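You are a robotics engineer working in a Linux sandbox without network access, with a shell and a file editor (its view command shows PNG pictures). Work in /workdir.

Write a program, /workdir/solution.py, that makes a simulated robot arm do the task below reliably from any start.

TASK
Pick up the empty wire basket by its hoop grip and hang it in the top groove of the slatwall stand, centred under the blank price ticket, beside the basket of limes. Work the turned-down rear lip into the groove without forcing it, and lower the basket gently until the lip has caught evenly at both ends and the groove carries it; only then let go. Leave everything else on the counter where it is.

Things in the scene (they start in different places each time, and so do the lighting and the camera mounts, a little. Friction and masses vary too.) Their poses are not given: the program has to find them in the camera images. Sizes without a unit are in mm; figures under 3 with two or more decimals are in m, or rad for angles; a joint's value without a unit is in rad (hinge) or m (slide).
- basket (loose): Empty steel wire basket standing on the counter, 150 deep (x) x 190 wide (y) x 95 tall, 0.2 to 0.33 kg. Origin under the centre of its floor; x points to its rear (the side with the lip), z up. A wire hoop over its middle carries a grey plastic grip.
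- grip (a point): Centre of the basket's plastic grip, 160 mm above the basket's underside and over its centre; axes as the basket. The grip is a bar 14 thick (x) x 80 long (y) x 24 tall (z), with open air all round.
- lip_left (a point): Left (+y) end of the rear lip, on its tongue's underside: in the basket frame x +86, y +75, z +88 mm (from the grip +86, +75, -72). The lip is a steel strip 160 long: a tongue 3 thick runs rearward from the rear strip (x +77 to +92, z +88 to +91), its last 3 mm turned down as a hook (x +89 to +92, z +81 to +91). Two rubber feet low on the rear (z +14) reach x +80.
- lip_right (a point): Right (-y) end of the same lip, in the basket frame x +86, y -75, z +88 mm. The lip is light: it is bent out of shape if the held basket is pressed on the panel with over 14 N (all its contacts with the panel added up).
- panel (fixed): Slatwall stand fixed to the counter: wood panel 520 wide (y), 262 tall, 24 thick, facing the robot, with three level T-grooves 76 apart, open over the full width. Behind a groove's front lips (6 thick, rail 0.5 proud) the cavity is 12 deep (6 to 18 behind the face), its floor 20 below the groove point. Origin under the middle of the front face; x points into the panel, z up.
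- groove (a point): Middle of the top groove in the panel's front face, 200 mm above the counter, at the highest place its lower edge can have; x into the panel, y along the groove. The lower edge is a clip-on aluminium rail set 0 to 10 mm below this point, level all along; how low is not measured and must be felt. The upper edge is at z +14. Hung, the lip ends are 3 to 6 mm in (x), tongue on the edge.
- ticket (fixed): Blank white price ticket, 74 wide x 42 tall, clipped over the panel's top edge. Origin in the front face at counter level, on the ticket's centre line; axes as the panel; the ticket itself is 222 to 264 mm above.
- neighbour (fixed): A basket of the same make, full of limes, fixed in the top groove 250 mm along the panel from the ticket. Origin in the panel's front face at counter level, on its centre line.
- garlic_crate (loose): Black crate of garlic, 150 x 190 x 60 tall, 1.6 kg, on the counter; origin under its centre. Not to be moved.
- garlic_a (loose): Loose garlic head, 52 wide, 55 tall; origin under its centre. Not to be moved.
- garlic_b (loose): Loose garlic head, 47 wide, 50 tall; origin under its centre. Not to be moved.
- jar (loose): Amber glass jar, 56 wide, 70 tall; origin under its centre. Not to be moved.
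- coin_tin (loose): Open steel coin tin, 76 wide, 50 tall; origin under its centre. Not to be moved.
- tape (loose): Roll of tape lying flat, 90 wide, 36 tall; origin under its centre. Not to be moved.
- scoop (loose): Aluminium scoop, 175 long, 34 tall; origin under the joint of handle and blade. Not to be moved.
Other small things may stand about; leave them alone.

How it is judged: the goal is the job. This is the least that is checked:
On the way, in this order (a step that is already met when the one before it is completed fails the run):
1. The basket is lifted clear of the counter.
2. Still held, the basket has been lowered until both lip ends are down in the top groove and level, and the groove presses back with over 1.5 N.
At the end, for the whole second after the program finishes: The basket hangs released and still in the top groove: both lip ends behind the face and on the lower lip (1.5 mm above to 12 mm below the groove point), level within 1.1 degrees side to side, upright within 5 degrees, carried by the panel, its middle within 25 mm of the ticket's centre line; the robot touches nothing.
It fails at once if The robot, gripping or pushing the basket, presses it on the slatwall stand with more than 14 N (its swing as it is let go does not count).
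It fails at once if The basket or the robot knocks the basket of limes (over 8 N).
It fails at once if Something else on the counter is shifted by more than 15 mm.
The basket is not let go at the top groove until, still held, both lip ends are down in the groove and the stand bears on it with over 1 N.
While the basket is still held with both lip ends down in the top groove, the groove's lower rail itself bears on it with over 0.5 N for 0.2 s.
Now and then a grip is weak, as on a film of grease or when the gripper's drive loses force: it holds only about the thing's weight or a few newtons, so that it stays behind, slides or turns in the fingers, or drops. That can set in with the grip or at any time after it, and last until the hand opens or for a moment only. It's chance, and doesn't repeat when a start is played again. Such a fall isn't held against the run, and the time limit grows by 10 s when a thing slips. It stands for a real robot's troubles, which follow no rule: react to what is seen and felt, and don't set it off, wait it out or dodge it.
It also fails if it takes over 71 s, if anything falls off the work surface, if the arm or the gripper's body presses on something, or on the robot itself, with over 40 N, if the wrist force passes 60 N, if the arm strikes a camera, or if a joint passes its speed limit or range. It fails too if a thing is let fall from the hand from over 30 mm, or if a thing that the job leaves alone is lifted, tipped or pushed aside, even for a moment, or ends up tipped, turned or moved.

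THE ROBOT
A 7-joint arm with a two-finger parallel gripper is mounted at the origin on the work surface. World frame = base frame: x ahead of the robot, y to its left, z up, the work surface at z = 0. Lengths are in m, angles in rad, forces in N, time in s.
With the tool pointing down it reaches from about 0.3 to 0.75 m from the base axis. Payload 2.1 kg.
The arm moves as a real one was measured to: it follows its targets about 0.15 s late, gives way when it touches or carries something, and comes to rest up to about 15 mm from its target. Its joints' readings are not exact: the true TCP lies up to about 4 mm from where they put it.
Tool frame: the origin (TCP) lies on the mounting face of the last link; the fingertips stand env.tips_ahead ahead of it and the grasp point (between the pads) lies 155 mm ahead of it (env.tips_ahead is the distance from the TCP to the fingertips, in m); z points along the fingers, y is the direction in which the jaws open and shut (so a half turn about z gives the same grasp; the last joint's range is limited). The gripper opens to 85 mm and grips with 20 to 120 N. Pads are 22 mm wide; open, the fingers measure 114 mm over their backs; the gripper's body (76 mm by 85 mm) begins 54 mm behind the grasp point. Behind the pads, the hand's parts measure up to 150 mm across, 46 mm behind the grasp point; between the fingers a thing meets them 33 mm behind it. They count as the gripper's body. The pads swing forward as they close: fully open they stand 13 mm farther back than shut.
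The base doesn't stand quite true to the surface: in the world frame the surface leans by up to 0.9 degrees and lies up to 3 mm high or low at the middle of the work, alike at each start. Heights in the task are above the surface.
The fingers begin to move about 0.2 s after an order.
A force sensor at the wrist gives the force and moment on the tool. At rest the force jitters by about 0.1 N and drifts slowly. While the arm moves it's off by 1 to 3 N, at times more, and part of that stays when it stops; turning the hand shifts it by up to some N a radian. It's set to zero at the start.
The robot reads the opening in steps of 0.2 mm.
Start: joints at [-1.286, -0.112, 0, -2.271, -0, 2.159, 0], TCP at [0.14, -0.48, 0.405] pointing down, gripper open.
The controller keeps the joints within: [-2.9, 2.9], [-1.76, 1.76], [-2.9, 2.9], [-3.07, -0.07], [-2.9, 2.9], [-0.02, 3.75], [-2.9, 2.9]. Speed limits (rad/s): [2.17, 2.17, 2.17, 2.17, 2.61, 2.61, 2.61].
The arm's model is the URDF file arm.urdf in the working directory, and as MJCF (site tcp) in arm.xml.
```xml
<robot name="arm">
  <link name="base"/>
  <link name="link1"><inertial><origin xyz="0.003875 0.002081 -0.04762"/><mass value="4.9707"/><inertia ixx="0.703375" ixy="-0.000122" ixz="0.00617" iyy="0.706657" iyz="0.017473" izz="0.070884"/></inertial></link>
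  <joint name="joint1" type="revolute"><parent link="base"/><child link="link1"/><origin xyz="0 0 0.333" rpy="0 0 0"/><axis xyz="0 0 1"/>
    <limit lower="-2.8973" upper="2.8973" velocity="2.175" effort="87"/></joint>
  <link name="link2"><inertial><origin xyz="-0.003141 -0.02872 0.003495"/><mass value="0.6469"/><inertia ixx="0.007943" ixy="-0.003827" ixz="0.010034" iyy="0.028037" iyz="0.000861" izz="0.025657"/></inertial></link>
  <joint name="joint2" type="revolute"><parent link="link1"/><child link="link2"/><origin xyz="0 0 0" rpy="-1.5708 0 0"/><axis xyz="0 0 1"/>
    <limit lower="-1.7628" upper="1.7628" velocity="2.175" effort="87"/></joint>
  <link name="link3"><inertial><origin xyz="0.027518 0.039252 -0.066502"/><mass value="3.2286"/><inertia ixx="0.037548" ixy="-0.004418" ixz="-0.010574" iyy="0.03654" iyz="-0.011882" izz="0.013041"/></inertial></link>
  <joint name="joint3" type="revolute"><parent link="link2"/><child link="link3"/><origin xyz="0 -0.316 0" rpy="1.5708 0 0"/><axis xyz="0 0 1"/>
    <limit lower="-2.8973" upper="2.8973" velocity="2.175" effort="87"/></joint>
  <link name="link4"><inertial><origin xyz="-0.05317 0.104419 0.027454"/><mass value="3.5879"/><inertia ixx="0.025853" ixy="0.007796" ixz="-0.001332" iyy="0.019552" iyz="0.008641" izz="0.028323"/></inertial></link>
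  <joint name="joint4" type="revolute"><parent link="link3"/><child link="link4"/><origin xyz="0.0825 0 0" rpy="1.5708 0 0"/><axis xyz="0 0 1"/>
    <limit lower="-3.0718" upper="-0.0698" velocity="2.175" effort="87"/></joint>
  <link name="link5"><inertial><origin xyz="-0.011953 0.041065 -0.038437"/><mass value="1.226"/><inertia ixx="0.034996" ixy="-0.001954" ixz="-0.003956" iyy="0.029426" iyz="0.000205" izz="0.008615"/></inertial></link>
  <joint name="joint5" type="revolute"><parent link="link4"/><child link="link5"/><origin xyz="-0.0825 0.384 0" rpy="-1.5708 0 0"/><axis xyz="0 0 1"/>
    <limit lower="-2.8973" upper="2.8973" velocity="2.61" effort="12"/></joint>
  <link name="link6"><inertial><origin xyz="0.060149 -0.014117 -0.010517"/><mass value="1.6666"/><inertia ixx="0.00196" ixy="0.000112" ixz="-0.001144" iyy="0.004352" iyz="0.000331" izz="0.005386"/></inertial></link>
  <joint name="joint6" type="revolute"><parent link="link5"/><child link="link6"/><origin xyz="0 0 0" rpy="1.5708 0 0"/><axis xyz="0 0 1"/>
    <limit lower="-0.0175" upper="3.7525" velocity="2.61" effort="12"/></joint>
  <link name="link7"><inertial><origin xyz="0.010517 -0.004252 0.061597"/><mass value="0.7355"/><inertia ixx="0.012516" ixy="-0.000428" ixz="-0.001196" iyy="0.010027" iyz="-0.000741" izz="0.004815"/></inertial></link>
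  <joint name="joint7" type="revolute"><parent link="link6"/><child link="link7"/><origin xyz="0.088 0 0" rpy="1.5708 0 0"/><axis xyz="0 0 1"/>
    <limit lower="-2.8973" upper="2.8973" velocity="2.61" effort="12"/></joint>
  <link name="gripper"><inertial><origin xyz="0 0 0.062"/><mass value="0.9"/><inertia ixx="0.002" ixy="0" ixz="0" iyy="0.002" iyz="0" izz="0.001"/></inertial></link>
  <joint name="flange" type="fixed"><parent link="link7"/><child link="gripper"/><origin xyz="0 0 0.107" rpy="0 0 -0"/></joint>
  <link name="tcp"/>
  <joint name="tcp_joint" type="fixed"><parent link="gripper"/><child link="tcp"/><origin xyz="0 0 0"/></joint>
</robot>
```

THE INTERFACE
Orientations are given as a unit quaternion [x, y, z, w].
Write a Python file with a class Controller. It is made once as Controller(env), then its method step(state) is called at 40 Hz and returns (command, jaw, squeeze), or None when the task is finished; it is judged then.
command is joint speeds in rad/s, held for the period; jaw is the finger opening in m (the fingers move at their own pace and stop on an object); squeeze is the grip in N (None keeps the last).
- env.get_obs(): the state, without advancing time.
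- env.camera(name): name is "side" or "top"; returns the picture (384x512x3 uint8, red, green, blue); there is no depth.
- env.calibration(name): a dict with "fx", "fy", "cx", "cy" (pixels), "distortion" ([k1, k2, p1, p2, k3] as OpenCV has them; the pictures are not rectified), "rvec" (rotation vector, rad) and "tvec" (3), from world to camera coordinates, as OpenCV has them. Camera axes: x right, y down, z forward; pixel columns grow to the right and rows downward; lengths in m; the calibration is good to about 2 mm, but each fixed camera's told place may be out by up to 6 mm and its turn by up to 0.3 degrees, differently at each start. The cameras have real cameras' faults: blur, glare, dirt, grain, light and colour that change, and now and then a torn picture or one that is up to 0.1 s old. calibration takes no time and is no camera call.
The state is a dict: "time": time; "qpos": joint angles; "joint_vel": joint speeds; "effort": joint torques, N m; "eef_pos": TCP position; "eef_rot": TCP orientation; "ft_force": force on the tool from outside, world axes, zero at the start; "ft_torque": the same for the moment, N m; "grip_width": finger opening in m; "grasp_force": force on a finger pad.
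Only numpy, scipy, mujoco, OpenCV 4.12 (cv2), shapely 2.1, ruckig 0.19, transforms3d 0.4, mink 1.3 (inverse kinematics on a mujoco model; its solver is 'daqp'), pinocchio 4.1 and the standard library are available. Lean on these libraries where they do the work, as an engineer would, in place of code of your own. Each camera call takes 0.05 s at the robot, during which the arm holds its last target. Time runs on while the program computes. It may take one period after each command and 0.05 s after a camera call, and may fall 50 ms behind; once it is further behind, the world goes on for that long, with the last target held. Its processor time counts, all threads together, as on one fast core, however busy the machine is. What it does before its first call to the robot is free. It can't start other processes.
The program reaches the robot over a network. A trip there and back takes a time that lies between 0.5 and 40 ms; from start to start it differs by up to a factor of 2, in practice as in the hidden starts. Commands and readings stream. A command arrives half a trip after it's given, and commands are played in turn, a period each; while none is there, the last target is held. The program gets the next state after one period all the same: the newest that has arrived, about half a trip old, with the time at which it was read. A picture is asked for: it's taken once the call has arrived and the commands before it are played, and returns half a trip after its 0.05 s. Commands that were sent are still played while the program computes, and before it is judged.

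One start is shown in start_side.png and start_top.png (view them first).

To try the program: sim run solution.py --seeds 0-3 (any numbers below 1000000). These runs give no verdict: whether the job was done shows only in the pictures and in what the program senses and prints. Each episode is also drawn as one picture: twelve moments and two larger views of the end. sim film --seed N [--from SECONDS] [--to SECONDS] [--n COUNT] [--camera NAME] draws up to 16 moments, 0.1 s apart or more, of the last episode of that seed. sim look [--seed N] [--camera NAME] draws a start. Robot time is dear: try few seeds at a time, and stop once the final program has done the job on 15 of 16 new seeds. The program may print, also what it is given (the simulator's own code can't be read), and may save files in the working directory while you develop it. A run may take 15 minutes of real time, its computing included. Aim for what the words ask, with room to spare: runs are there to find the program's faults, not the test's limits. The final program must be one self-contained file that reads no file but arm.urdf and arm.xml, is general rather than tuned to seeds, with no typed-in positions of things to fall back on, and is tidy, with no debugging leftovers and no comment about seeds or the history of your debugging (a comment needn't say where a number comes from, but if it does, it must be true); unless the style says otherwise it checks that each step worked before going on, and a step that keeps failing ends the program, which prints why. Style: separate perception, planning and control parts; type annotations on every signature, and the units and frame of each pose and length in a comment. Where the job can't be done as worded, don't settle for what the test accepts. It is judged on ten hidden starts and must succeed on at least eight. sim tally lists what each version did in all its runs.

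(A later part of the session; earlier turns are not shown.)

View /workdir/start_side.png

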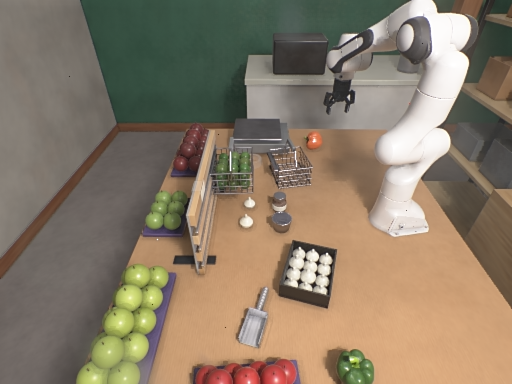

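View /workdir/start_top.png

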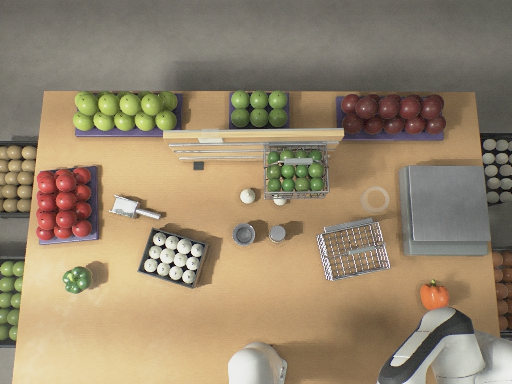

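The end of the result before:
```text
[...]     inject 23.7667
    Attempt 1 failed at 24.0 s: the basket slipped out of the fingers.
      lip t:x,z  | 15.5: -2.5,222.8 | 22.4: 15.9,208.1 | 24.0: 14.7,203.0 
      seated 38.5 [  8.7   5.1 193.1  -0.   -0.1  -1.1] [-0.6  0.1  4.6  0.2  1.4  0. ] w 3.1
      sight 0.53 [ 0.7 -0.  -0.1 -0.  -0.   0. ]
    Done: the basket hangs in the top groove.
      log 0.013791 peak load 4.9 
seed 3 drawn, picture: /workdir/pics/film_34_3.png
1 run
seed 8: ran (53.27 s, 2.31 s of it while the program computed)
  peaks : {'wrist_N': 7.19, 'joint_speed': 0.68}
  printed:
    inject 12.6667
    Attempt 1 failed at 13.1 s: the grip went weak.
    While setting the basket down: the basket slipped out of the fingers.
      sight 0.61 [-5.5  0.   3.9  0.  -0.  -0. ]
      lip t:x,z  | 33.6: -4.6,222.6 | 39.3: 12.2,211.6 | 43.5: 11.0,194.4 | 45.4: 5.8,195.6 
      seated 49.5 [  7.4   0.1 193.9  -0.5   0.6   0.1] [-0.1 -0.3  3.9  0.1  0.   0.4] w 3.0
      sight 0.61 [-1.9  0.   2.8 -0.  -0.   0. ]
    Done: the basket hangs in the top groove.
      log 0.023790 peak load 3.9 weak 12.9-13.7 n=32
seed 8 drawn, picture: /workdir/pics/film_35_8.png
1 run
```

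```bash
cd /workdir; python3 dev/pl.py 0.013791 33 40; python3 dev/pl.py 0.023790 22 33 pics/z2.png; cat solution.py | awk 'length>100{print FILENAME": "FNR": "length}'; wc -l solution.py
```

View /workdir/pics/film_35_8.png

View /workdir/pics/z1.png

View /workdir/pics/z2.png

```text
-: 329: 101
-: 380: 102
-: 696: 102
1102 solution.py
```

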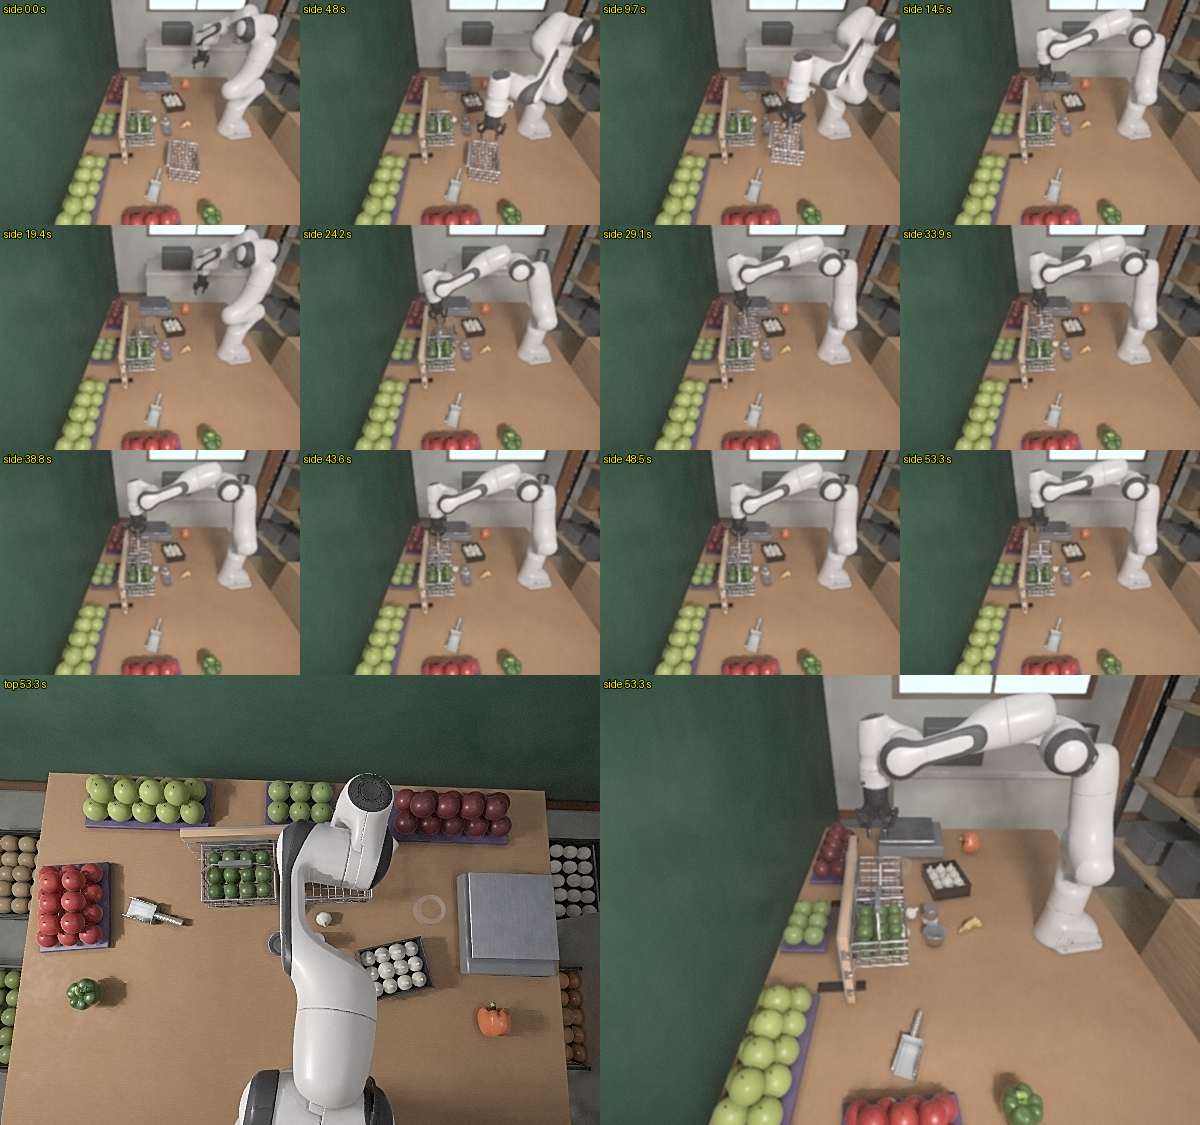

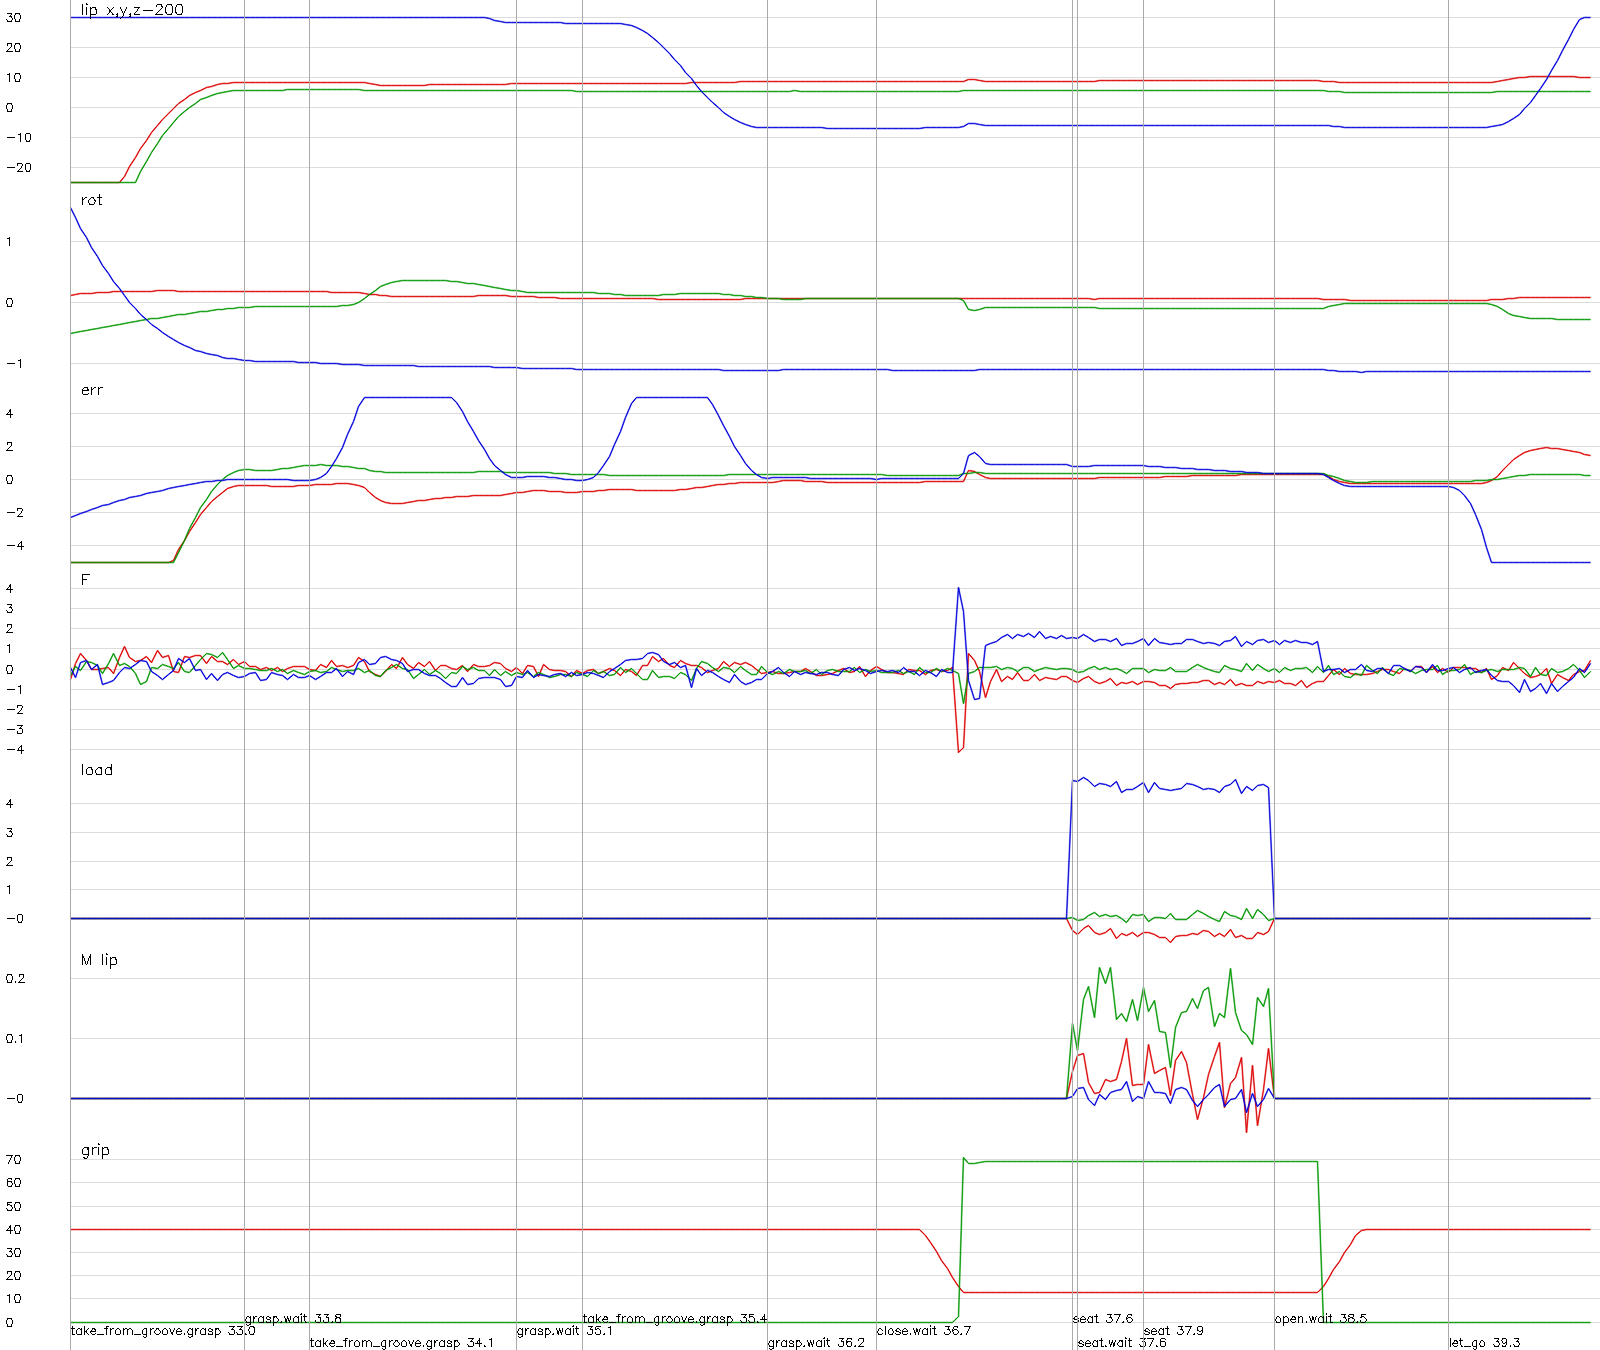

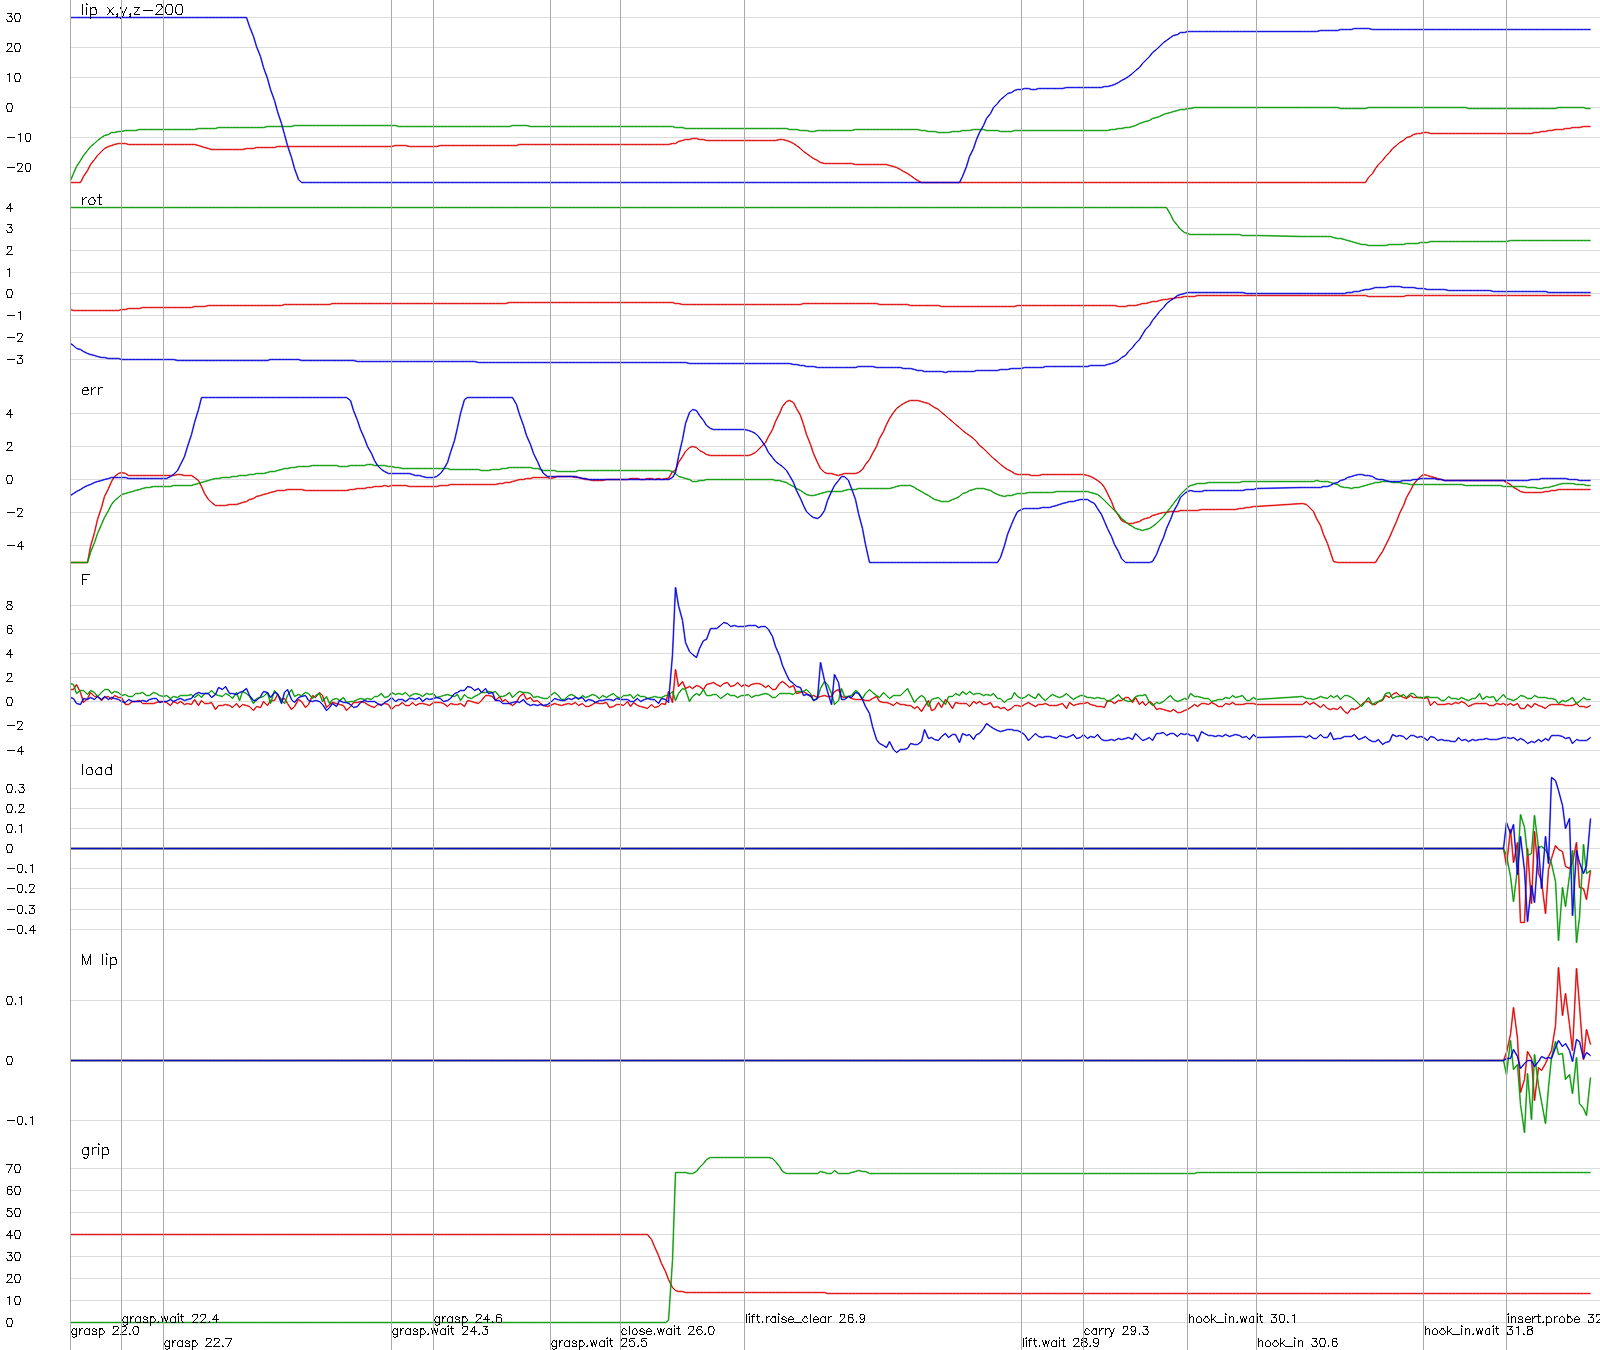

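```bash
cd /workdir; python3 - <<'E'
s=open('solution.py').read()
def rep(a,b):
    global s
    assert s.count(a)==1,(s.count(a),a)
    s=s.replace(a,b)
rep("shift_clear(basket, stand, 0.010)","shift_clear(basket, stand, 0.003)")
rep("STAND_OFF = 0.009","STAND_OFF = 0.012")
rep("""        before = self.robot.wrench()[:3]

        def bumped() -> bool:
            return bool(np.linalg.norm(self.robot.wrench(3)[:3] - before) > self.BUMP)
""","""        harmless = np.array([self.robot.wrench(), self.free_reading(self.robot.payload)])[:, :3]

        def bumped() -> bool:
            return np.linalg.norm(self.robot.wrench(3)[:3] - harmless, axis=1).min() > self.BUMP
""")
rep('''    def aligned(self, camera''','''    def free_reading(self, weight: float) -> Array:
        """Wrist reading (N, N m, world axes) to expect with a weight (N) hanging freely."""
        return self.empty_hand - weight * np.eye(6)[Z]

    def aligned(self, camera''')
rep("        self.weight = 2.6","        self.empty_hand = np.zeros(6)  # N, N m, world axes: wrist reading before the grasp\n        self.weight = 2.6")
rep("""            empty_hand = yield from self.grasp(basket)
            yield from self.lift(empty_hand)
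""","""            yield from self.grasp(basket)
            yield from self.lift()
""")
rep(" by its grip; returns the wrist reading of the empty hand."," by its grip.")
rep("        empty_hand = self.robot.wrench()\n","        self.empty_hand = self.robot.wrench()\n");rep("        return empty_hand\n","")
rep('''    def lift(self, empty_hand: Array) -> Action:
        """Raise the basket and weigh it against the empty hand's reading (N, N m, world axes)."""''','''    def lift(self) -> Action:
        """Raise the basket, and check by its weight that it came along."""''')
rep("weight = empty_hand[Z]","weight = self.empty_hand[Z]")
rep("""        empty_hand = yield from self.grasp(basket)
        self.touch_stand(empty_hand - self.weight * np.eye(6)[Z])""","""        yield from self.grasp(basket)
        self.touch_stand(self.free_reading(self.weight))""")
rep("self.lift(empty_hand)","self.lift()")
open('solution.py','w').write(s)
E
sim run dev/cap.py --seeds 20-43 | tail -1
cat > dev/t2.py <<'E'
import sys,pickle,glob;sys.path[:0]=['.','dev']
from solution import *
np.set_printoptions(precision=1,suppress=True,linewidth=190);T=[]
for f in sorted(glob.glob('data/cap_*')):
    d=pickle.load(open(f,'rb'));t,s=[View(d['cal'][n],d['im'][n][:5]) for n in('top','side')]
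    st=find_stand(t,s);b=find_standing_basket(t,s);k=np.array([1e3,1e3,57.3]);I=np.eye(4);g=plan_grasp(b.pose,st);pl=plan_lift(b.pose,st)
    print(f[9:17],'%.2f'%b.score,coordinates(I,b.pose)[[0,1,5]]*k,'stand %.2f %.2f'%tuple(match([v],stand_model(.004,st.limes_side),st.seen[n]) for v,n in((t,'top'),(s,'side'))),coordinates(I,st.pose)[[0,1,5]]*k,coordinates(st.seen['top'],st.seen['side'])[[0,1,5]]*k,'clr %.0f'%(1e3*clearance(st,BASKET_OUTLINE,[b.pose])),len(g.approach),len(pl),len(plan_carry(pl[-1],entry_pose(st,SIGHTING_GAP),st)))
    im=np.median(d['im']['top'],0).astype(np.uint8)[...,::-1].copy()
    for P,pts in((b.pose,[(.09,-.08,.09),(.09,.08,.09)]),(b.pose,[(0,-.04,.16),(0,.04,.16)]),(st.pose,[(0,0,.262),(0,0,.1)])):
        u=np.round(t.project(transform(P,np.array(pts)))).astype(int);cv2.line(im,tuple(u[0]),tuple(u[1]),(0,0,255))
    T.append(im[100:310,100:420])
cv2.imwrite('pics/z1.png',np.vstack([np.hstack(T[i:i+4]) for i in range(0,24,4)]))
E
OMP_NUM_THREADS=1 python3 dev/t2.py
```

View /workdir/pics/z1.png

```bash
cd /workdir; sed -n '262,475p' solution.py
```

```bash
cd /workdir; sed -n '825,1110p' solution.py
```

```text
24 run
0.000212 0.91 [ 376.9 -281.     2.2] stand 1.22 0.91 [ 687.8 -122.4   -2.7] [ 1.9  1.4 -0.5] clr 214 2 1 1
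0.000693 0.96 [ 372.9 -275.7   -6.4] stand 1.17 0.86 [684.4  93.4   5.2] [-2.2 -3.7  0.3] clr 83 2 1 2
0.003810 0.98 [ 348.1 -265.8   -9.8] stand 1.28 0.88 [ 690.7 -110.3   -5.9] [-12.6   1.5  -0.1] clr 231 2 1 1
0.005535 0.98 [373.1 280.    8.7] stand 1.39 1.24 [704.3 113.6  -1.9] [-10.3   9.2  -0.2] clr 236 2 1 1
0.005758 0.94 [ 369.5 -292.4    1.3] stand 1.12 0.58 [ 694.1 -145.6    2.2] [ 8.6  5.2 -0. ] clr 220 2 1 1
0.005877 0.94 [357.1 278.2   1.2] stand 1.32 1.24 [710.3 135.   -5.2] [-2.9  7.9  0.5] clr 220 2 1 1
0.008499 0.90 [344.4 301.8  14.2] stand 1.15 0.87 [674.3 -97.3   1.9] [-0.7  5.4 -0.2] clr 56 2 1 2
0.009128 0.97 [352.  272.4  10.2] stand 1.30 1.24 [694.1 136.   -3. ] [-5.7 11.8 -0. ] clr 220 2 1 1
0.009501 0.94 [ 338.8 -278.7   14.8] stand 1.25 0.73 [ 718.2 -101.6    4.4] [  5.5 -12.8  -0.2] clr 266 2 1 1
0.014217 0.98 [345.5 267.7  10.7] stand 1.21 0.91 [ 686.9 -131.2   -0. ] [4.8 2.7 0.1] clr 81 2 1 2
0.016828 0.96 [365.5 289.1  -3.8] stand 1.19 0.89 [ 695.4 -141.2    1.6] [-4.9  2.1 -0.3] clr 77 2 1 2
0.018022 0.96 [ 368.2 -292.4    3.9] stand 1.00 0.82 [ 686.1 -132.9    0.7] [13.2  1.1  0.5] clr 230 2 1 1
0.018696 0.93 [364.9 275.4   3.1] stand 0.98 0.80 [676.9  90.4  -1.3] [0.4 2.4 0.3] clr 222 2 1 1
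0.019838 0.92 [340.3 306.1 -15.8] stand 1.26 0.97 [682.7 126.4   0.7] [  7.3 -13.7  -0.1] clr 243 2 1 1
0.020908 0.98 [ 358.5 -280.6  -10.8] stand 1.29 1.28 [717.1 163.4  -5.7] [ 1.2 -1.9 -0.4] clr 88 2 1 2
0.022475 0.97 [ 361.  -285.5  -16. ] stand 1.17 0.99 [ 698.2 -125.1    5.9] [-3.9  7.6 -0.3] clr 235 2 1 1
0.024155 0.91 [373.  293.9  -3.1] stand 1.19 0.94 [ 673.1 -112.1   -2.7] [ 2.  -5.3 -0.2] clr 70 2 1 2
0.024267 0.93 [ 358.  -302.7  -10.3] stand 1.16 0.97 [680.1 117.9  -0.8] [-1.3 -2.3  0.3] clr 61 2 1 2
0.026231 0.98 [373.2 286.9   1.6] stand 1.32 0.86 [700.3 121.7   3.1] [ 1.4 -0.3  0.3] clr 229 2 1 1
0.026413 0.96 [ 342.3 -297.2   -3.1] stand 1.26 0.84 [ 689.6 -150.8    1.8] [-1.1  3.2 -0.2] clr 233 2 1 1
0.026808 0.98 [ 364.3 -280.4   -9.9] stand 1.24 1.10 [ 682.5 -113.3   -6.2] [ 9.2  4.9 -0.3] clr 205 2 1 1
0.038665 0.91 [369.9 295.9  11.8] stand 1.17 1.07 [678.  132.8  -2.6] [-2.6 13.2  0.1] clr 212 2 1 1
0.042909 0.90 [347.6 297.4  -7.2] stand 1.34 1.07 [696.3 140.4   3.3] [-0.3 -0.2  0.3] clr 247 2 1 1
0.061669 0.90 [350.1 286.2  -7.7] stand 1.26 1.09 [710.4  94.9  -0.1] [-11.5  -3.5   0.5] clr 272 2 1 1
```

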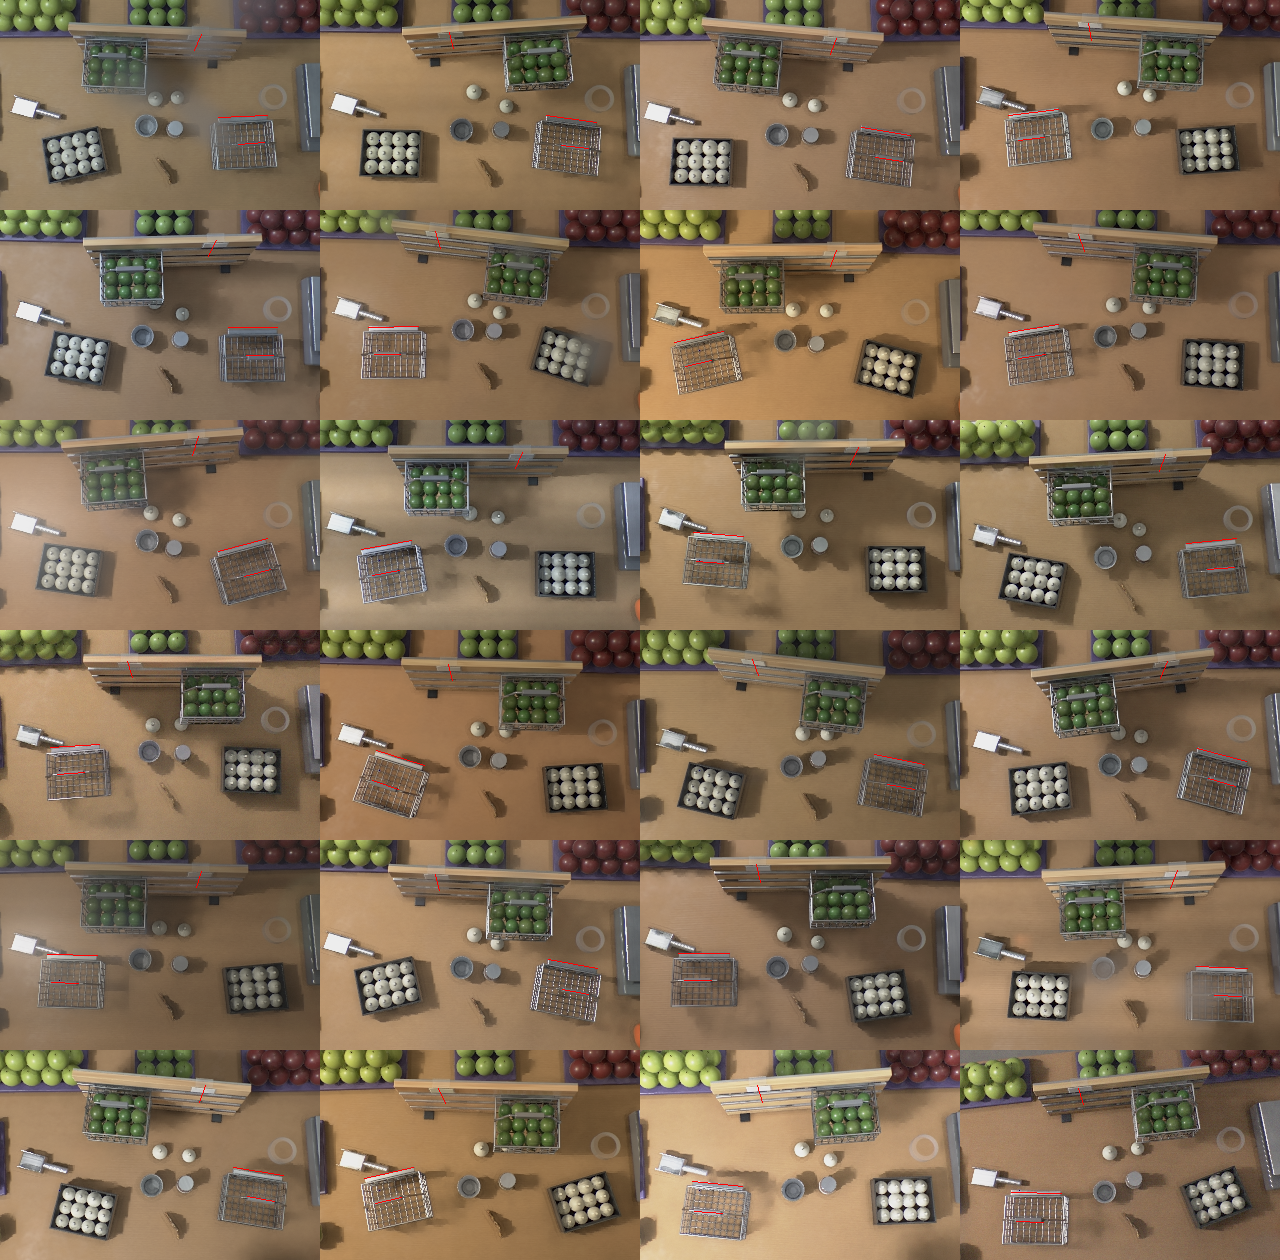

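```text
        twist = np.zeros(6)
        twist[axes] = units * steps
        return pose @ make_pose(twist[:3], twist[3:])

    reaches = [round(spans[axis] / unit) for axis, unit in zip(axes, units)]
    start = max(product(*[range(-reach, reach + 1) for reach in reaches]),
                key=lambda steps: match(views, model[::3], moved(steps)))
    simplex = np.vstack([np.zeros(len(axes)), np.eye(len(axes))]) + start
    best = minimize(lambda steps: -match(views, model, moved(steps)), simplex[0],
                    method="Nelder-Mead",
                    options={"initial_simplex": simplex, "xatol": 0.02, "fatol": 1e-3})
    return Fit(moved(best.x), -best.fun)


REACH = np.array([[0.15, -0.60], [0.85, 0.60]])  # m, world x and y: corners of the area searched
ON_COUNTER = {X: 0.0, Y: 0.0, YAW: 0.0}
BETWEEN_CAMERAS = {X: 0.021, Y: 0.027, YAW: 0.0}  # m, rad: how far the calibrations can disagree
SCORE_SURE = 0.80  # of a basket that surely stands flat on the counter
MIN_SCORE_FALLEN = 0.40  # of a basket in any attitude, over both cameras
MIN_SCORE_CLEAR = 0.55  # of a model in plain sight of the top camera
MIN_SCORE_CLUTTERED = 0.30  # of a model that the side camera sees among other things


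@dataclass
class Stand:
    pose: Array  # world, best estimate
    seen: dict[str, Array]  # world, by camera, including that camera's calibration error
    limes_side: int  # sign of the limes' y in the stand frame


def fuse(top: Fit, side: Fit) -> Array:
    """World pose from both cameras; the side camera looks along y and counts less there."""
    if side.score < MIN_SCORE_CLUTTERED:
        return top.pose
    return shifted(top.pose, twist_between(top.pose, side.pose)[:3] * (0.5, 0.25, 0))


def find_stand(top: View, side: View) -> Stand:
    attitudes = upright(np.radians(np.arange(-30, 30, 1.5)))
    fits = {s: best_of([refine([top], stand_model(FINE_PITCH, s), pose, ON_COUNTER)
                        for pose in sweep(top, stand_model(COARSE_PITCH, s), attitudes, REACH, 3)])
            for s in (-1, 1)}
    limes_side = max(fits, key=lambda s: fits[s].score)
    fit = fits[limes_side]
    if fit.score < MIN_SCORE_CLEAR:
        raise StepFailed("the stand was not found in the pictures")
    from_side = refine([side], stand_model(FINE_PITCH, limes_side), fit.pose, BETWEEN_CAMERAS)
    return Stand(fuse(fit, from_side), {"top": fit.pose, "side": from_side.pose}, limes_side)


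def find_standing_basket(top: View, side: View) -> Fit:
    """The basket upright on the counter."""
    starts = sweep(top, BASKET_OUTLINE, upright(np.radians(np.arange(0, 360, 4))), REACH, 8)
    fit = best_of([refine([top], BASKET_MODEL, pose, ON_COUNTER) for pose in starts])
    return Fit(fuse(fit, refine([side], BASKET_MODEL, fit.pose, BETWEEN_CAMERAS)), fit.score)


def find_fallen_basket(top: View, side: View, stand: Stand, last: Array) -> Fit:
    """The basket near its last known world pose: leaning on something, or caught in a groove.

    Both views must be aligned to the stand.
    """
    heading = np.arctan2(last[Y, X], last[X, X])
    tilts = np.radians(np.arange(-30, 31, 10))
    turns = [yaw @ make_pose(turn=(roll, pitch, 0))
             for yaw in upright(heading + np.radians(np.arange(-30, 31, 6)))
             for roll, pitch in product(tilts, tilts)]
    resting = [shifted(turn, (0, 0, -transform(turn, BASKET_OUTLINE)[:, Z].min())) for turn in turns]
    starts = sweep(top, BASKET_OUTLINE, resting, last[:2, 3] + [[-0.13], [0.13]], 120)
    starts.sort(key=lambda pose: -match([top, side], BASKET_MODEL, pose))
    fits = [refine([top, side], BASKET_MODEL[::2], pose, dict.fromkeys(range(6), 0.0))
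            for pose in starts[:8]]
    for groove in range(2):
        hung = basket_at(stand.pose, HUNG_LIP - (0, 0, groove * GROOVE_SPACING), HUNG_TURN)
        fits.append(refine([top, side], BASKET_MODEL[::2], hung, {X: 0.0, Y: 0.045, Z: 0.009}))
    return best_of(fits)


def sight_grip(side: View, expected: Array) -> Fit:
    """World pose of the basket's grip, which may have sunk or rolled from the expected one.

    The wires repeat, so a large sink or a roll is believed only if it fits clearly better.
    """
    model = BASKET_MODEL - GRIP
    best = refine([side], model, expected, {X: 0.012, Z: 0.009})
    sunk = refine([side], model, expected @ make_pose((0, 0, -0.018)), {X: 0.012, Z: 0.009})
    if sunk.score > best.score + 0.08:
        best = sunk
    rolled = refine([side], model, best.pose, {X: 0.003, Z: 0.018, ROLL: 0.21})
    return rolled if rolled.score > best.score + 0.12 else best


# =============================================================================== planning

HOVER = 0.070  # m, hand above the grip before a grasp and after a release
CLEAR_HEIGHT = 0.34  # m, world: a hand this high passes over the stand and the limes
SEARCH_HEIGHT = GROOVE_TOP + 0.009  # m, stand frame: lip height at which the face is touched
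SIGHTING_GAP = 0.030  # m, lip to face while the basket is checked by camera
STAND_OFF = 0.012  # m, lip to face before the touch
PASSING_X = -0.31  # m, stand frame: a basket centred here clears the limes at any yaw
OPEN_COUNTER_X = -0.25  # m, stand frame: a hand this far out clears the limes
CARRY_HEIGHT = SEARCH_HEIGHT - LIP[Z]  # m, basket's underside above the counter
ENTRY_PITCH = np.radians(2.5)  # rad: keeps the feet off the panel while the hook goes in
SEAT_PITCH = np.radians(0.7)  # rad: as near upright as the feet allow without wedging
MAX_GRASP_TILT = np.radians(42)  # rad
WIDE_JAW, NARROW_JAW = 0.060, 0.040  # m, opening in the open and beside the stand
HAND_OUTLINE = np.array([(sx * x, sy * y, z) for sx in (-1, 1) for sy in (-1, 1) for x, y, z in
                         [(0.035, 0.012, -0.018), (0.069, 0.020, 0.046), (0.045, 0.040, 0.060),
                          (0.045, 0.045, 0.110)]])  # m, hand frame, at the narrow opening


@dataclass
class Grasp:
    approach: list[Array]  # world poses of the hand, the last one on the grip
    jaw: float  # m, opening on the way in


def in_a_groove(lip: Array) -> bool:
    """Whether a lip position (m, stand frame) is behind the face, with the basket off the counter."""
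    return lip[X] > HUNG_LIP[X] / 2 and lip[Z] > LIP[Z] + 0.015


def in_place(lip: Array) -> bool:
    """Whether a lip position (m, stand frame) is on the top rail, under the ticket."""
    return in_a_groove(lip) and abs(lip[Y]) < 0.015 and abs(lip[Z] - HUNG_LIP[Z]) < 0.015


def clearance(stand: Stand, outline: Array, poses: Sequence[Array]) -> float:
    """Level distance (m) from the panel and limes to an outline (m) swept through world poses."""
    limes_y = stand.limes_side * LIMES_SPACING
    footprint = box(-0.160, limes_y - 0.098, 0, limes_y + 0.098).union(
        box(0, limes_y / 2 - 0.29, 0.024, limes_y / 2 + 0.29))  # m, stand x and y
    points = np.vstack([transform(relative(stand.pose, pose), outline) for pose in poses])
    return multipoints(points[:, :2]).convex_hull.distance(footprint)


def shift_clear(basket: Array, stand: Stand, margin: float) -> Array:
    """The basket's world pose, drawn back until `margin` (m) clear of the panel and limes."""
    for back in np.arange(0, 0.4, 0.004):
        pose = shifted(basket, -back * stand.pose[:3, X])
        if clearance(stand, BASKET_OUTLINE, [pose]) >= margin:
            return pose
    raise StepFailed("the basket is behind the stand")


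def plan_grasp(basket: Array, stand: Stand) -> Grasp:
    """A way to the grip of a basket (world pose), as square to it as the stand allows."""
    grip = basket @ make_pose(GRIP)
    if grip[Z, Z] < np.cos(MAX_GRASP_TILT):
        raise StepFailed("the basket has tipped too far to be picked up")
    hover = grip @ make_pose((0, 0, HOVER))
    if max(relative(stand.pose, hand)[X, 3] for hand in (hover, grip)) < OPEN_COUNTER_X:
        return Grasp([hover, grip], WIDE_JAW)
    for lean in np.radians(sorted(range(-12, 13), key=abs)):
        hand = grip @ make_pose(turn=(0, lean, 0))
        if lean and clearance(stand, BASKET_OUTLINE - GRIP, [hand]) < 0.002:
            continue  # the pads would turn the basket into the stand
        hovers = [hand @ make_pose((0, 0, HOVER / 2))]
        if hand[Z, Z] > np.cos(np.radians(14)):
            hovers.append(shifted(hand, (0, 0, HOVER / 2)))
        for hover in hovers:
            if clearance(stand, HAND_OUTLINE, [hover, hand]) >= 0.007:
                overhead = shifted(hover, (0, 0, CLEAR_HEIGHT - hover[Z, 3]))
                return Grasp([overhead, hover, hand], NARROW_JAW)
    raise StepFailed("the stand leaves no room for the hand at the basket")


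def plan_lift(basket: Array, stand: Stand) -> list[Array]:
    """World poses that raise the basket to carrying height without touching the stand."""
    raised = shifted(basket, (0, 0, CARRY_HEIGHT - basket[Z, 3]))
    freed = shift_clear(basket, stand, 0.003)
    path = [] if np.allclose(freed, basket) else [shifted(freed, (0, 0, 0.005))]
    return path + [shift_clear(raised, stand, 0.035)]


def plan_carry(start: Array, goal: Array, stand: Stand) -> list[Array]:
    """World poses that take the raised basket from start to goal, round the limes if need be."""
    twist = twist_between(start, goal)
    poses = [twisted(start, share * twist) for share in np.linspace(0.05, 0.95, 19)]
    if all(clearance(stand, BASKET_OUTLINE, [pose]) >= SIGHTING_GAP for pose in poses):
        return [goal]
    return [stand.pose @ make_pose((PASSING_X, 0, CARRY_HEIGHT)), goal]


def entry_pose(stand: Stand, gap: float, extra_height: float = 0.0, roll: float = 0.0) -> Array:
    """World pose of the basket with its lip above the groove, off the face (m, m, rad)."""
    return basket_at(stand.pose, (-gap, 0, SEARCH_HEIGHT + extra_height), (roll, ENTRY_PITCH, 0))


def pinched(hand: Array, grip: Array) -> Array:
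    """Pose of the basket in the hand frame, from world poses of hand and grip.

    The pads square the grip up; it stays free only to slide and roll between them.
    """
    return twisted(np.eye(4), coordinates(hand, grip) * (0, 1, 1, 1, 0, 0)) @ make_pose(-GRIP)


def travel_time(twist: Array) -> float:
    """Duration (s) of a gentle minimum-jerk move over a twist (m, rad)."""
    distance, angle = np.linalg.norm(twist[:3]), np.linalg.norm(twist[3:])
    return max(0.5, 3.0 * np.sqrt(distance), 3.8 * distance, 1.6 * np.sqrt(angle), 1.4 * angle)


# ================================================================================ control

class Arm:
    """Kinematics of the hand frame."""

    HAND_IN_TCP = np.array([[0, -1, 0, 0], [-1, 0, 0, 0], [0, 0, -1, 0.155], [0, 0, 0, 1.0]])
    MOVING_JOINTS = [0, 1, 3, 4, 5, 6]  # joint 3 stays put, which keeps the elbow up

    def __init__(self) -> None:
        self.model = mujoco.MjModel.from_xml_path("arm.xml")
        self.data = mujoco.MjData(self.model)
```

```text
            return self.slack(PITCH, YAW) | {
                X: -1.4 * self.CREEP * np.clip(1 - load[X] / self.LEAN, -1, 1),
                Z: rise if load[X] > 0.4 * self.LEAN else self.give(Z)}

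        yield from self.drive(unhook, lambda: self.lip()[X] < -STAND_OFF, 10.0,
                              "the lip would not come out of the groove")


# ================================================================================ the job

class Job:
    """The steps of the job in order, each checked, and what to do when one fails."""

    ATTEMPTS = 4
    WEIGHT_RANGE = (1.0, 5.5)  # N, what the wrist may read for the lifted basket
    GROOVE_TRIES = ((0.0, 0.0), (0.006, 0.02), (0.010, -0.02))  # extra height (m) and roll (rad)
    MAX_SINK = 0.016  # m, of the grip between the pads
    MAX_ROLL = np.radians(3.0)  # rad, of the basket as the camera sees it
    BUMP = 7.0  # N, change of wrist force that stops a move

    def __init__(self, robot: Robot) -> None:
        self.robot = robot
        self.parked = robot.hand.copy()  # world hand pose, out of the cameras' way
        self.stand: Optional[Stand] = None
        self.background: Optional[View] = None  # the side view before anything was moved
        self.home: Optional[Array] = None  # world pose in which the basket first stood
        self.left_at: Optional[Array] = None  # world pose in which the hand last had the basket
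        self.at_home = False  # the basket has just been set down there
        self.seated = False  # the rail bore the basket evenly when it was last let go
        self.basket_in_hand = make_pose(-GRIP)
        self.empty_hand = np.zeros(6)  # N, N m, world axes: wrist reading before the grasp
        self.weight = 2.6  # N, until it has been weighed
        self.felt_yaw = 0.0  # rad, stand frame: of the hand with the lip flat on the panel
        self.hanger: Optional[Hanger] = None  # set while the held lip may touch the stand

    def run(self) -> Action:
        for attempt in range(1, self.ATTEMPTS + 1):
            try:
                yield from self.attempt()
                print("Done: the basket hangs in the top groove.")
                return
            except StepFailed as failure:
                print(f"Attempt {attempt} failed at {self.robot.state['time']:.1f} s: {failure}.")
            try:
                yield from self.recover()
            except StepFailed as failure:
                print(f"Giving up: {failure}.")
                return
        print(f"Giving up after {self.ATTEMPTS} attempts.")

    def attempt(self) -> Action:
        basket = self.home if self.at_home else self.locate()
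        lip = transform(relative(self.stand.pose, basket), LIP)  # m, stand frame
        if self.seated and in_place(lip):
            return
        self.at_home = self.seated = False
        if in_a_groove(lip):
            yield from self.take_from_groove(basket, lip)
        else:
            yield from self.grasp(basket)
            yield from self.lift()
        if not self.hanger:
            yield from self.carry(entry_pose(self.stand, SIGHTING_GAP))
            yield from self.hook_in()
        yield from self.hanger.seat(self.weight)
        self.seated, lip = True, self.hanger.lip()
        yield from self.let_go()
        self.check_hung(lip)

    def held_basket(self) -> Array:
        """World pose of the basket in the fingers."""
        return self.robot.hand @ self.basket_in_hand

    def free_reading(self, weight: float) -> Array:
        """Wrist reading (N, N m, world axes) to expect with a weight (N) hanging freely."""
        return self.empty_hand - weight * np.eye(6)[Z]

    def aligned(self, camera: str, view: View) -> View:
        """The view with its calibration error at the stand taken out."""
        return view.aligned(self.stand.seen[camera], self.stand.pose)

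    def sight(self, basket: Array) -> Optional[Array]:
        """Offset (m, rad, basket axes) of the grip from that of a basket at a world pose."""
        expected = basket @ make_pose(GRIP)
        for _ in range(2):
            view = self.robot.look("side").without(self.background)
            seen = sight_grip(self.aligned("side", view), expected)
            if seen.score >= MIN_SCORE_CLUTTERED:
                return coordinates(expected, seen.pose)
        return None

    def guarded_move(self, hand: Array, slowness: float = 1.0) -> Action:
        """Move the hand to a world pose, failing if something is in the way."""
        harmless = np.array([self.robot.wrench(), self.free_reading(self.robot.payload)])[:, :3]

        def bumped() -> bool:
            return np.linalg.norm(self.robot.wrench(3)[:3] - harmless, axis=1).min() > self.BUMP

        if (yield from self.robot.move(hand, slowness, bumped)):
            raise StepFailed("something was in the way")

    def move_basket(self, basket: Array, slowness: float = 1.0) -> Action:
        """Move the held basket to a world pose."""
        yield from self.guarded_move(basket @ np.linalg.inv(self.basket_in_hand), slowness)

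    def locate(self) -> Array:
        """World pose of the basket; the first look also finds the stand."""
        top, side = self.robot.look("top"), self.robot.look("side")
        if self.stand is None:
            self.stand, self.background = find_stand(top, side), side
        standing = find_standing_basket(top, side)
        if self.left_at is not None and standing.score < SCORE_SURE:
            fallen = find_fallen_basket(self.aligned("top", top), self.aligned("side", side),
                                        self.stand, self.left_at)
            if fallen.score >= MIN_SCORE_FALLEN:
                return fallen.pose
        if standing.score < MIN_SCORE_CLEAR:
            raise StepFailed("the basket was not found in the pictures")
        if self.home is None:
            self.home = standing.pose
        return standing.pose

    def grasp(self, basket: Array) -> Action:
        """Take the basket (world pose) by its grip."""
        plan = plan_grasp(basket, self.stand)
        self.robot.opening = plan.jaw
        yield from self.robot.move(plan.approach[0])
        for hand in plan.approach[1:]:
            yield from self.robot.wait(0.3)
            yield from self.guarded_move(hand, 1.5)
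        yield from self.robot.wait(0.5)
        self.empty_hand = self.robot.wrench()
        yield from self.robot.close()
        self.basket_in_hand = pinched(self.robot.hand, basket @ make_pose(GRIP))

    def lift(self) -> Action:
        """Raise the basket, and check by its weight that it came along."""
        self.robot.payload = self.weight
        yield from self.raise_clear()
        yield from self.robot.wait(0.45)
        weight = self.empty_hand[Z] - self.robot.wrench()[Z]
        if not self.WEIGHT_RANGE[0] < weight < self.WEIGHT_RANGE[1]:
            raise GripFailed(f"the hand carries {weight:.1f} N, which is not the basket's weight")
        self.weight = self.robot.payload = weight

    def raise_clear(self) -> Action:
        for pose in plan_lift(self.held_basket(), self.stand):
            yield from self.move_basket(pose, 1.3)

    def carry(self, goal: Array) -> Action:
        """Take the raised basket to a world pose."""
        for pose in plan_carry(self.held_basket(), goal, self.stand):
            yield from self.move_basket(pose, 1.2)

    def take_from_groove(self, basket: Array, lip: Array) -> Action:
        """Grasp a basket (world pose) whose lip (m, stand frame) has dropped into a groove.

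        If it already hangs in the right place it stays there, ready to be seated.
        """
        if in_place(lip):  # grasped upright, so that the pads ease the feet off the panel
            basket = basket_at(self.stand.pose, lip, (0, 0, self.felt_yaw))
        yield from self.grasp(basket)
        self.touch_stand(self.free_reading(self.weight))
        if not in_place(lip):
            self.robot.payload = self.weight
            yield from self.leave_stand()
            yield from self.lift()

    def check_hold(self) -> None:
        """See the held basket beside the stand, and correct for slip and for the gap."""
        offset = self.sight(self.held_basket())
        if offset is None:
            raise GripFailed("the basket is not seen where the hand should hold it")
        if offset[Z] < -self.MAX_SINK or abs(offset[ROLL]) > self.MAX_ROLL:
            raise GripFailed("the basket has slid in the fingers")
        self.basket_in_hand = self.basket_in_hand @ make_pose((0, 0, min(offset[Z], 0.0)))
        self.stand.pose = self.stand.pose @ make_pose((-offset[X], 0, 0))

    def touch_stand(self, zero: Array) -> None:
        """Begin working by touch from a wrist reading (N, N m, world axes) free of contact.

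        From here the groove is the nearest support, so a weak grip no longer turns the arm back.
        """
        self.hanger = Hanger(self.robot, self.stand.pose, self.basket_in_hand, zero)
        self.robot.needs_firm_grip = False

    def leave_stand(self) -> Action:
        yield from self.hanger.withdraw()
        self.hanger = None
        yield from self.robot.wait(0.3)

    def hook_in(self) -> Action:
        """Get the hook behind the top rail, trying again higher and rolled if need be."""
        for extra_height, roll in self.GROOVE_TRIES:
            yield from self.robot.wait(0.5)
            self.check_hold()
            yield from self.move_basket(entry_pose(self.stand, STAND_OFF, extra_height, roll), 1.8)
            yield from self.robot.wait(0.6)
            self.touch_stand(self.robot.wrench())
            try:
                yield from self.hanger.insert()
                self.felt_yaw = self.hanger.lip()[YAW]
                yield from self.hanger.catch()
                return
            except GripFailed:
                raise
            except StepFailed as failure:
                print(f"Backing out of the groove: {failure}.")
            yield from self.leave_stand()
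            yield from self.move_basket(entry_pose(self.stand, SIGHTING_GAP), 1.5)
        raise StepFailed("the lip could not be worked into the groove")

    def let_go(self) -> Action:
        """Open the fingers and draw them off the grip."""
        if self.robot.holding:
            self.left_at = self.held_basket()
        self.hanger = None
        yield from self.robot.open()
        yield from self.robot.move(shifted(self.robot.goal, (0, 0, HOVER)), 1.3)
        yield from self.robot.wait(0.2)

    def check_hung(self, seated: Array) -> None:
        """See that the basket stayed where its lip (m, stand frame) was seated."""
        lip = (HUNG_LIP[X], seated[Y], seated[Z])
        offset = self.sight(basket_at(self.stand.pose, lip, HUNG_TURN))
        if offset is None or np.linalg.norm(offset[:3]) > 0.015 or abs(offset[ROLL]) > 0.05:
            raise StepFailed("the basket is not seen hanging level")

    def set_down(self) -> Action:
        """Put the held basket back where it first stood."""
        if self.hanger:
            yield from self.leave_stand()
        if np.linalg.norm((self.held_basket() - self.home)[:2, 3]) > 0.02:
            yield from self.raise_clear()
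            yield from self.carry(plan_lift(self.home, self.stand)[-1])
        if self.held_basket()[Z, 3] > 0.05:
            yield from self.move_basket(shifted(self.home, (0, 0, 0.04)), 1.3)
        yield from self.robot.wait(0.3)
        hanging = self.robot.wrench()[Z]
        lowest = shifted(self.home, (0, 0, -0.008)) @ make_pose(GRIP)
        self.at_home = yield from self.robot.move(
            lowest, 3.0, lambda: self.robot.wrench(2)[Z] > hanging + 2.0)

    def recover(self) -> Action:
        """Free the hand and take it out of the cameras' way."""
        if np.allclose(self.robot.goal, self.parked):
            return
        self.robot.needs_firm_grip = False
        try:
            if self.robot.holding and not self.robot.fingers_empty():
                yield from self.set_down()
        except GripFailed as failure:
            print(f"While setting the basket down: {failure}.")
        yield from self.let_go()
        if self.at_home:
            return
        rise = CLEAR_HEIGHT - self.robot.goal[Z, 3]
        if rise > 0.01:
            yield from self.robot.move(shifted(self.robot.goal, (0, 0, rise)))
        yield from self.robot.move(self.parked)
        yield from self.robot.wait(0.2)


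class Controller:
    def __init__(self, env: Any) -> None:
        cv2.setNumThreads(1)
        self.env = env
        self.arm = Arm()
        self.robot: Optional[Robot] = None
        self.job: Optional[Action] = None

    def step(self, state: State) -> Optional[tuple[Array, float, float]]:
        """Joint speeds (rad/s), jaw opening (m) and squeeze (N), or None when finished."""
        if self.robot is None:
            self.robot = Robot(self.env, self.arm, state)
            self.job = Job(self.robot).run()
        self.robot.sense(state)
        try:
            next(self.job)
        except StopIteration:
            return None
        return self.robot.command()
```

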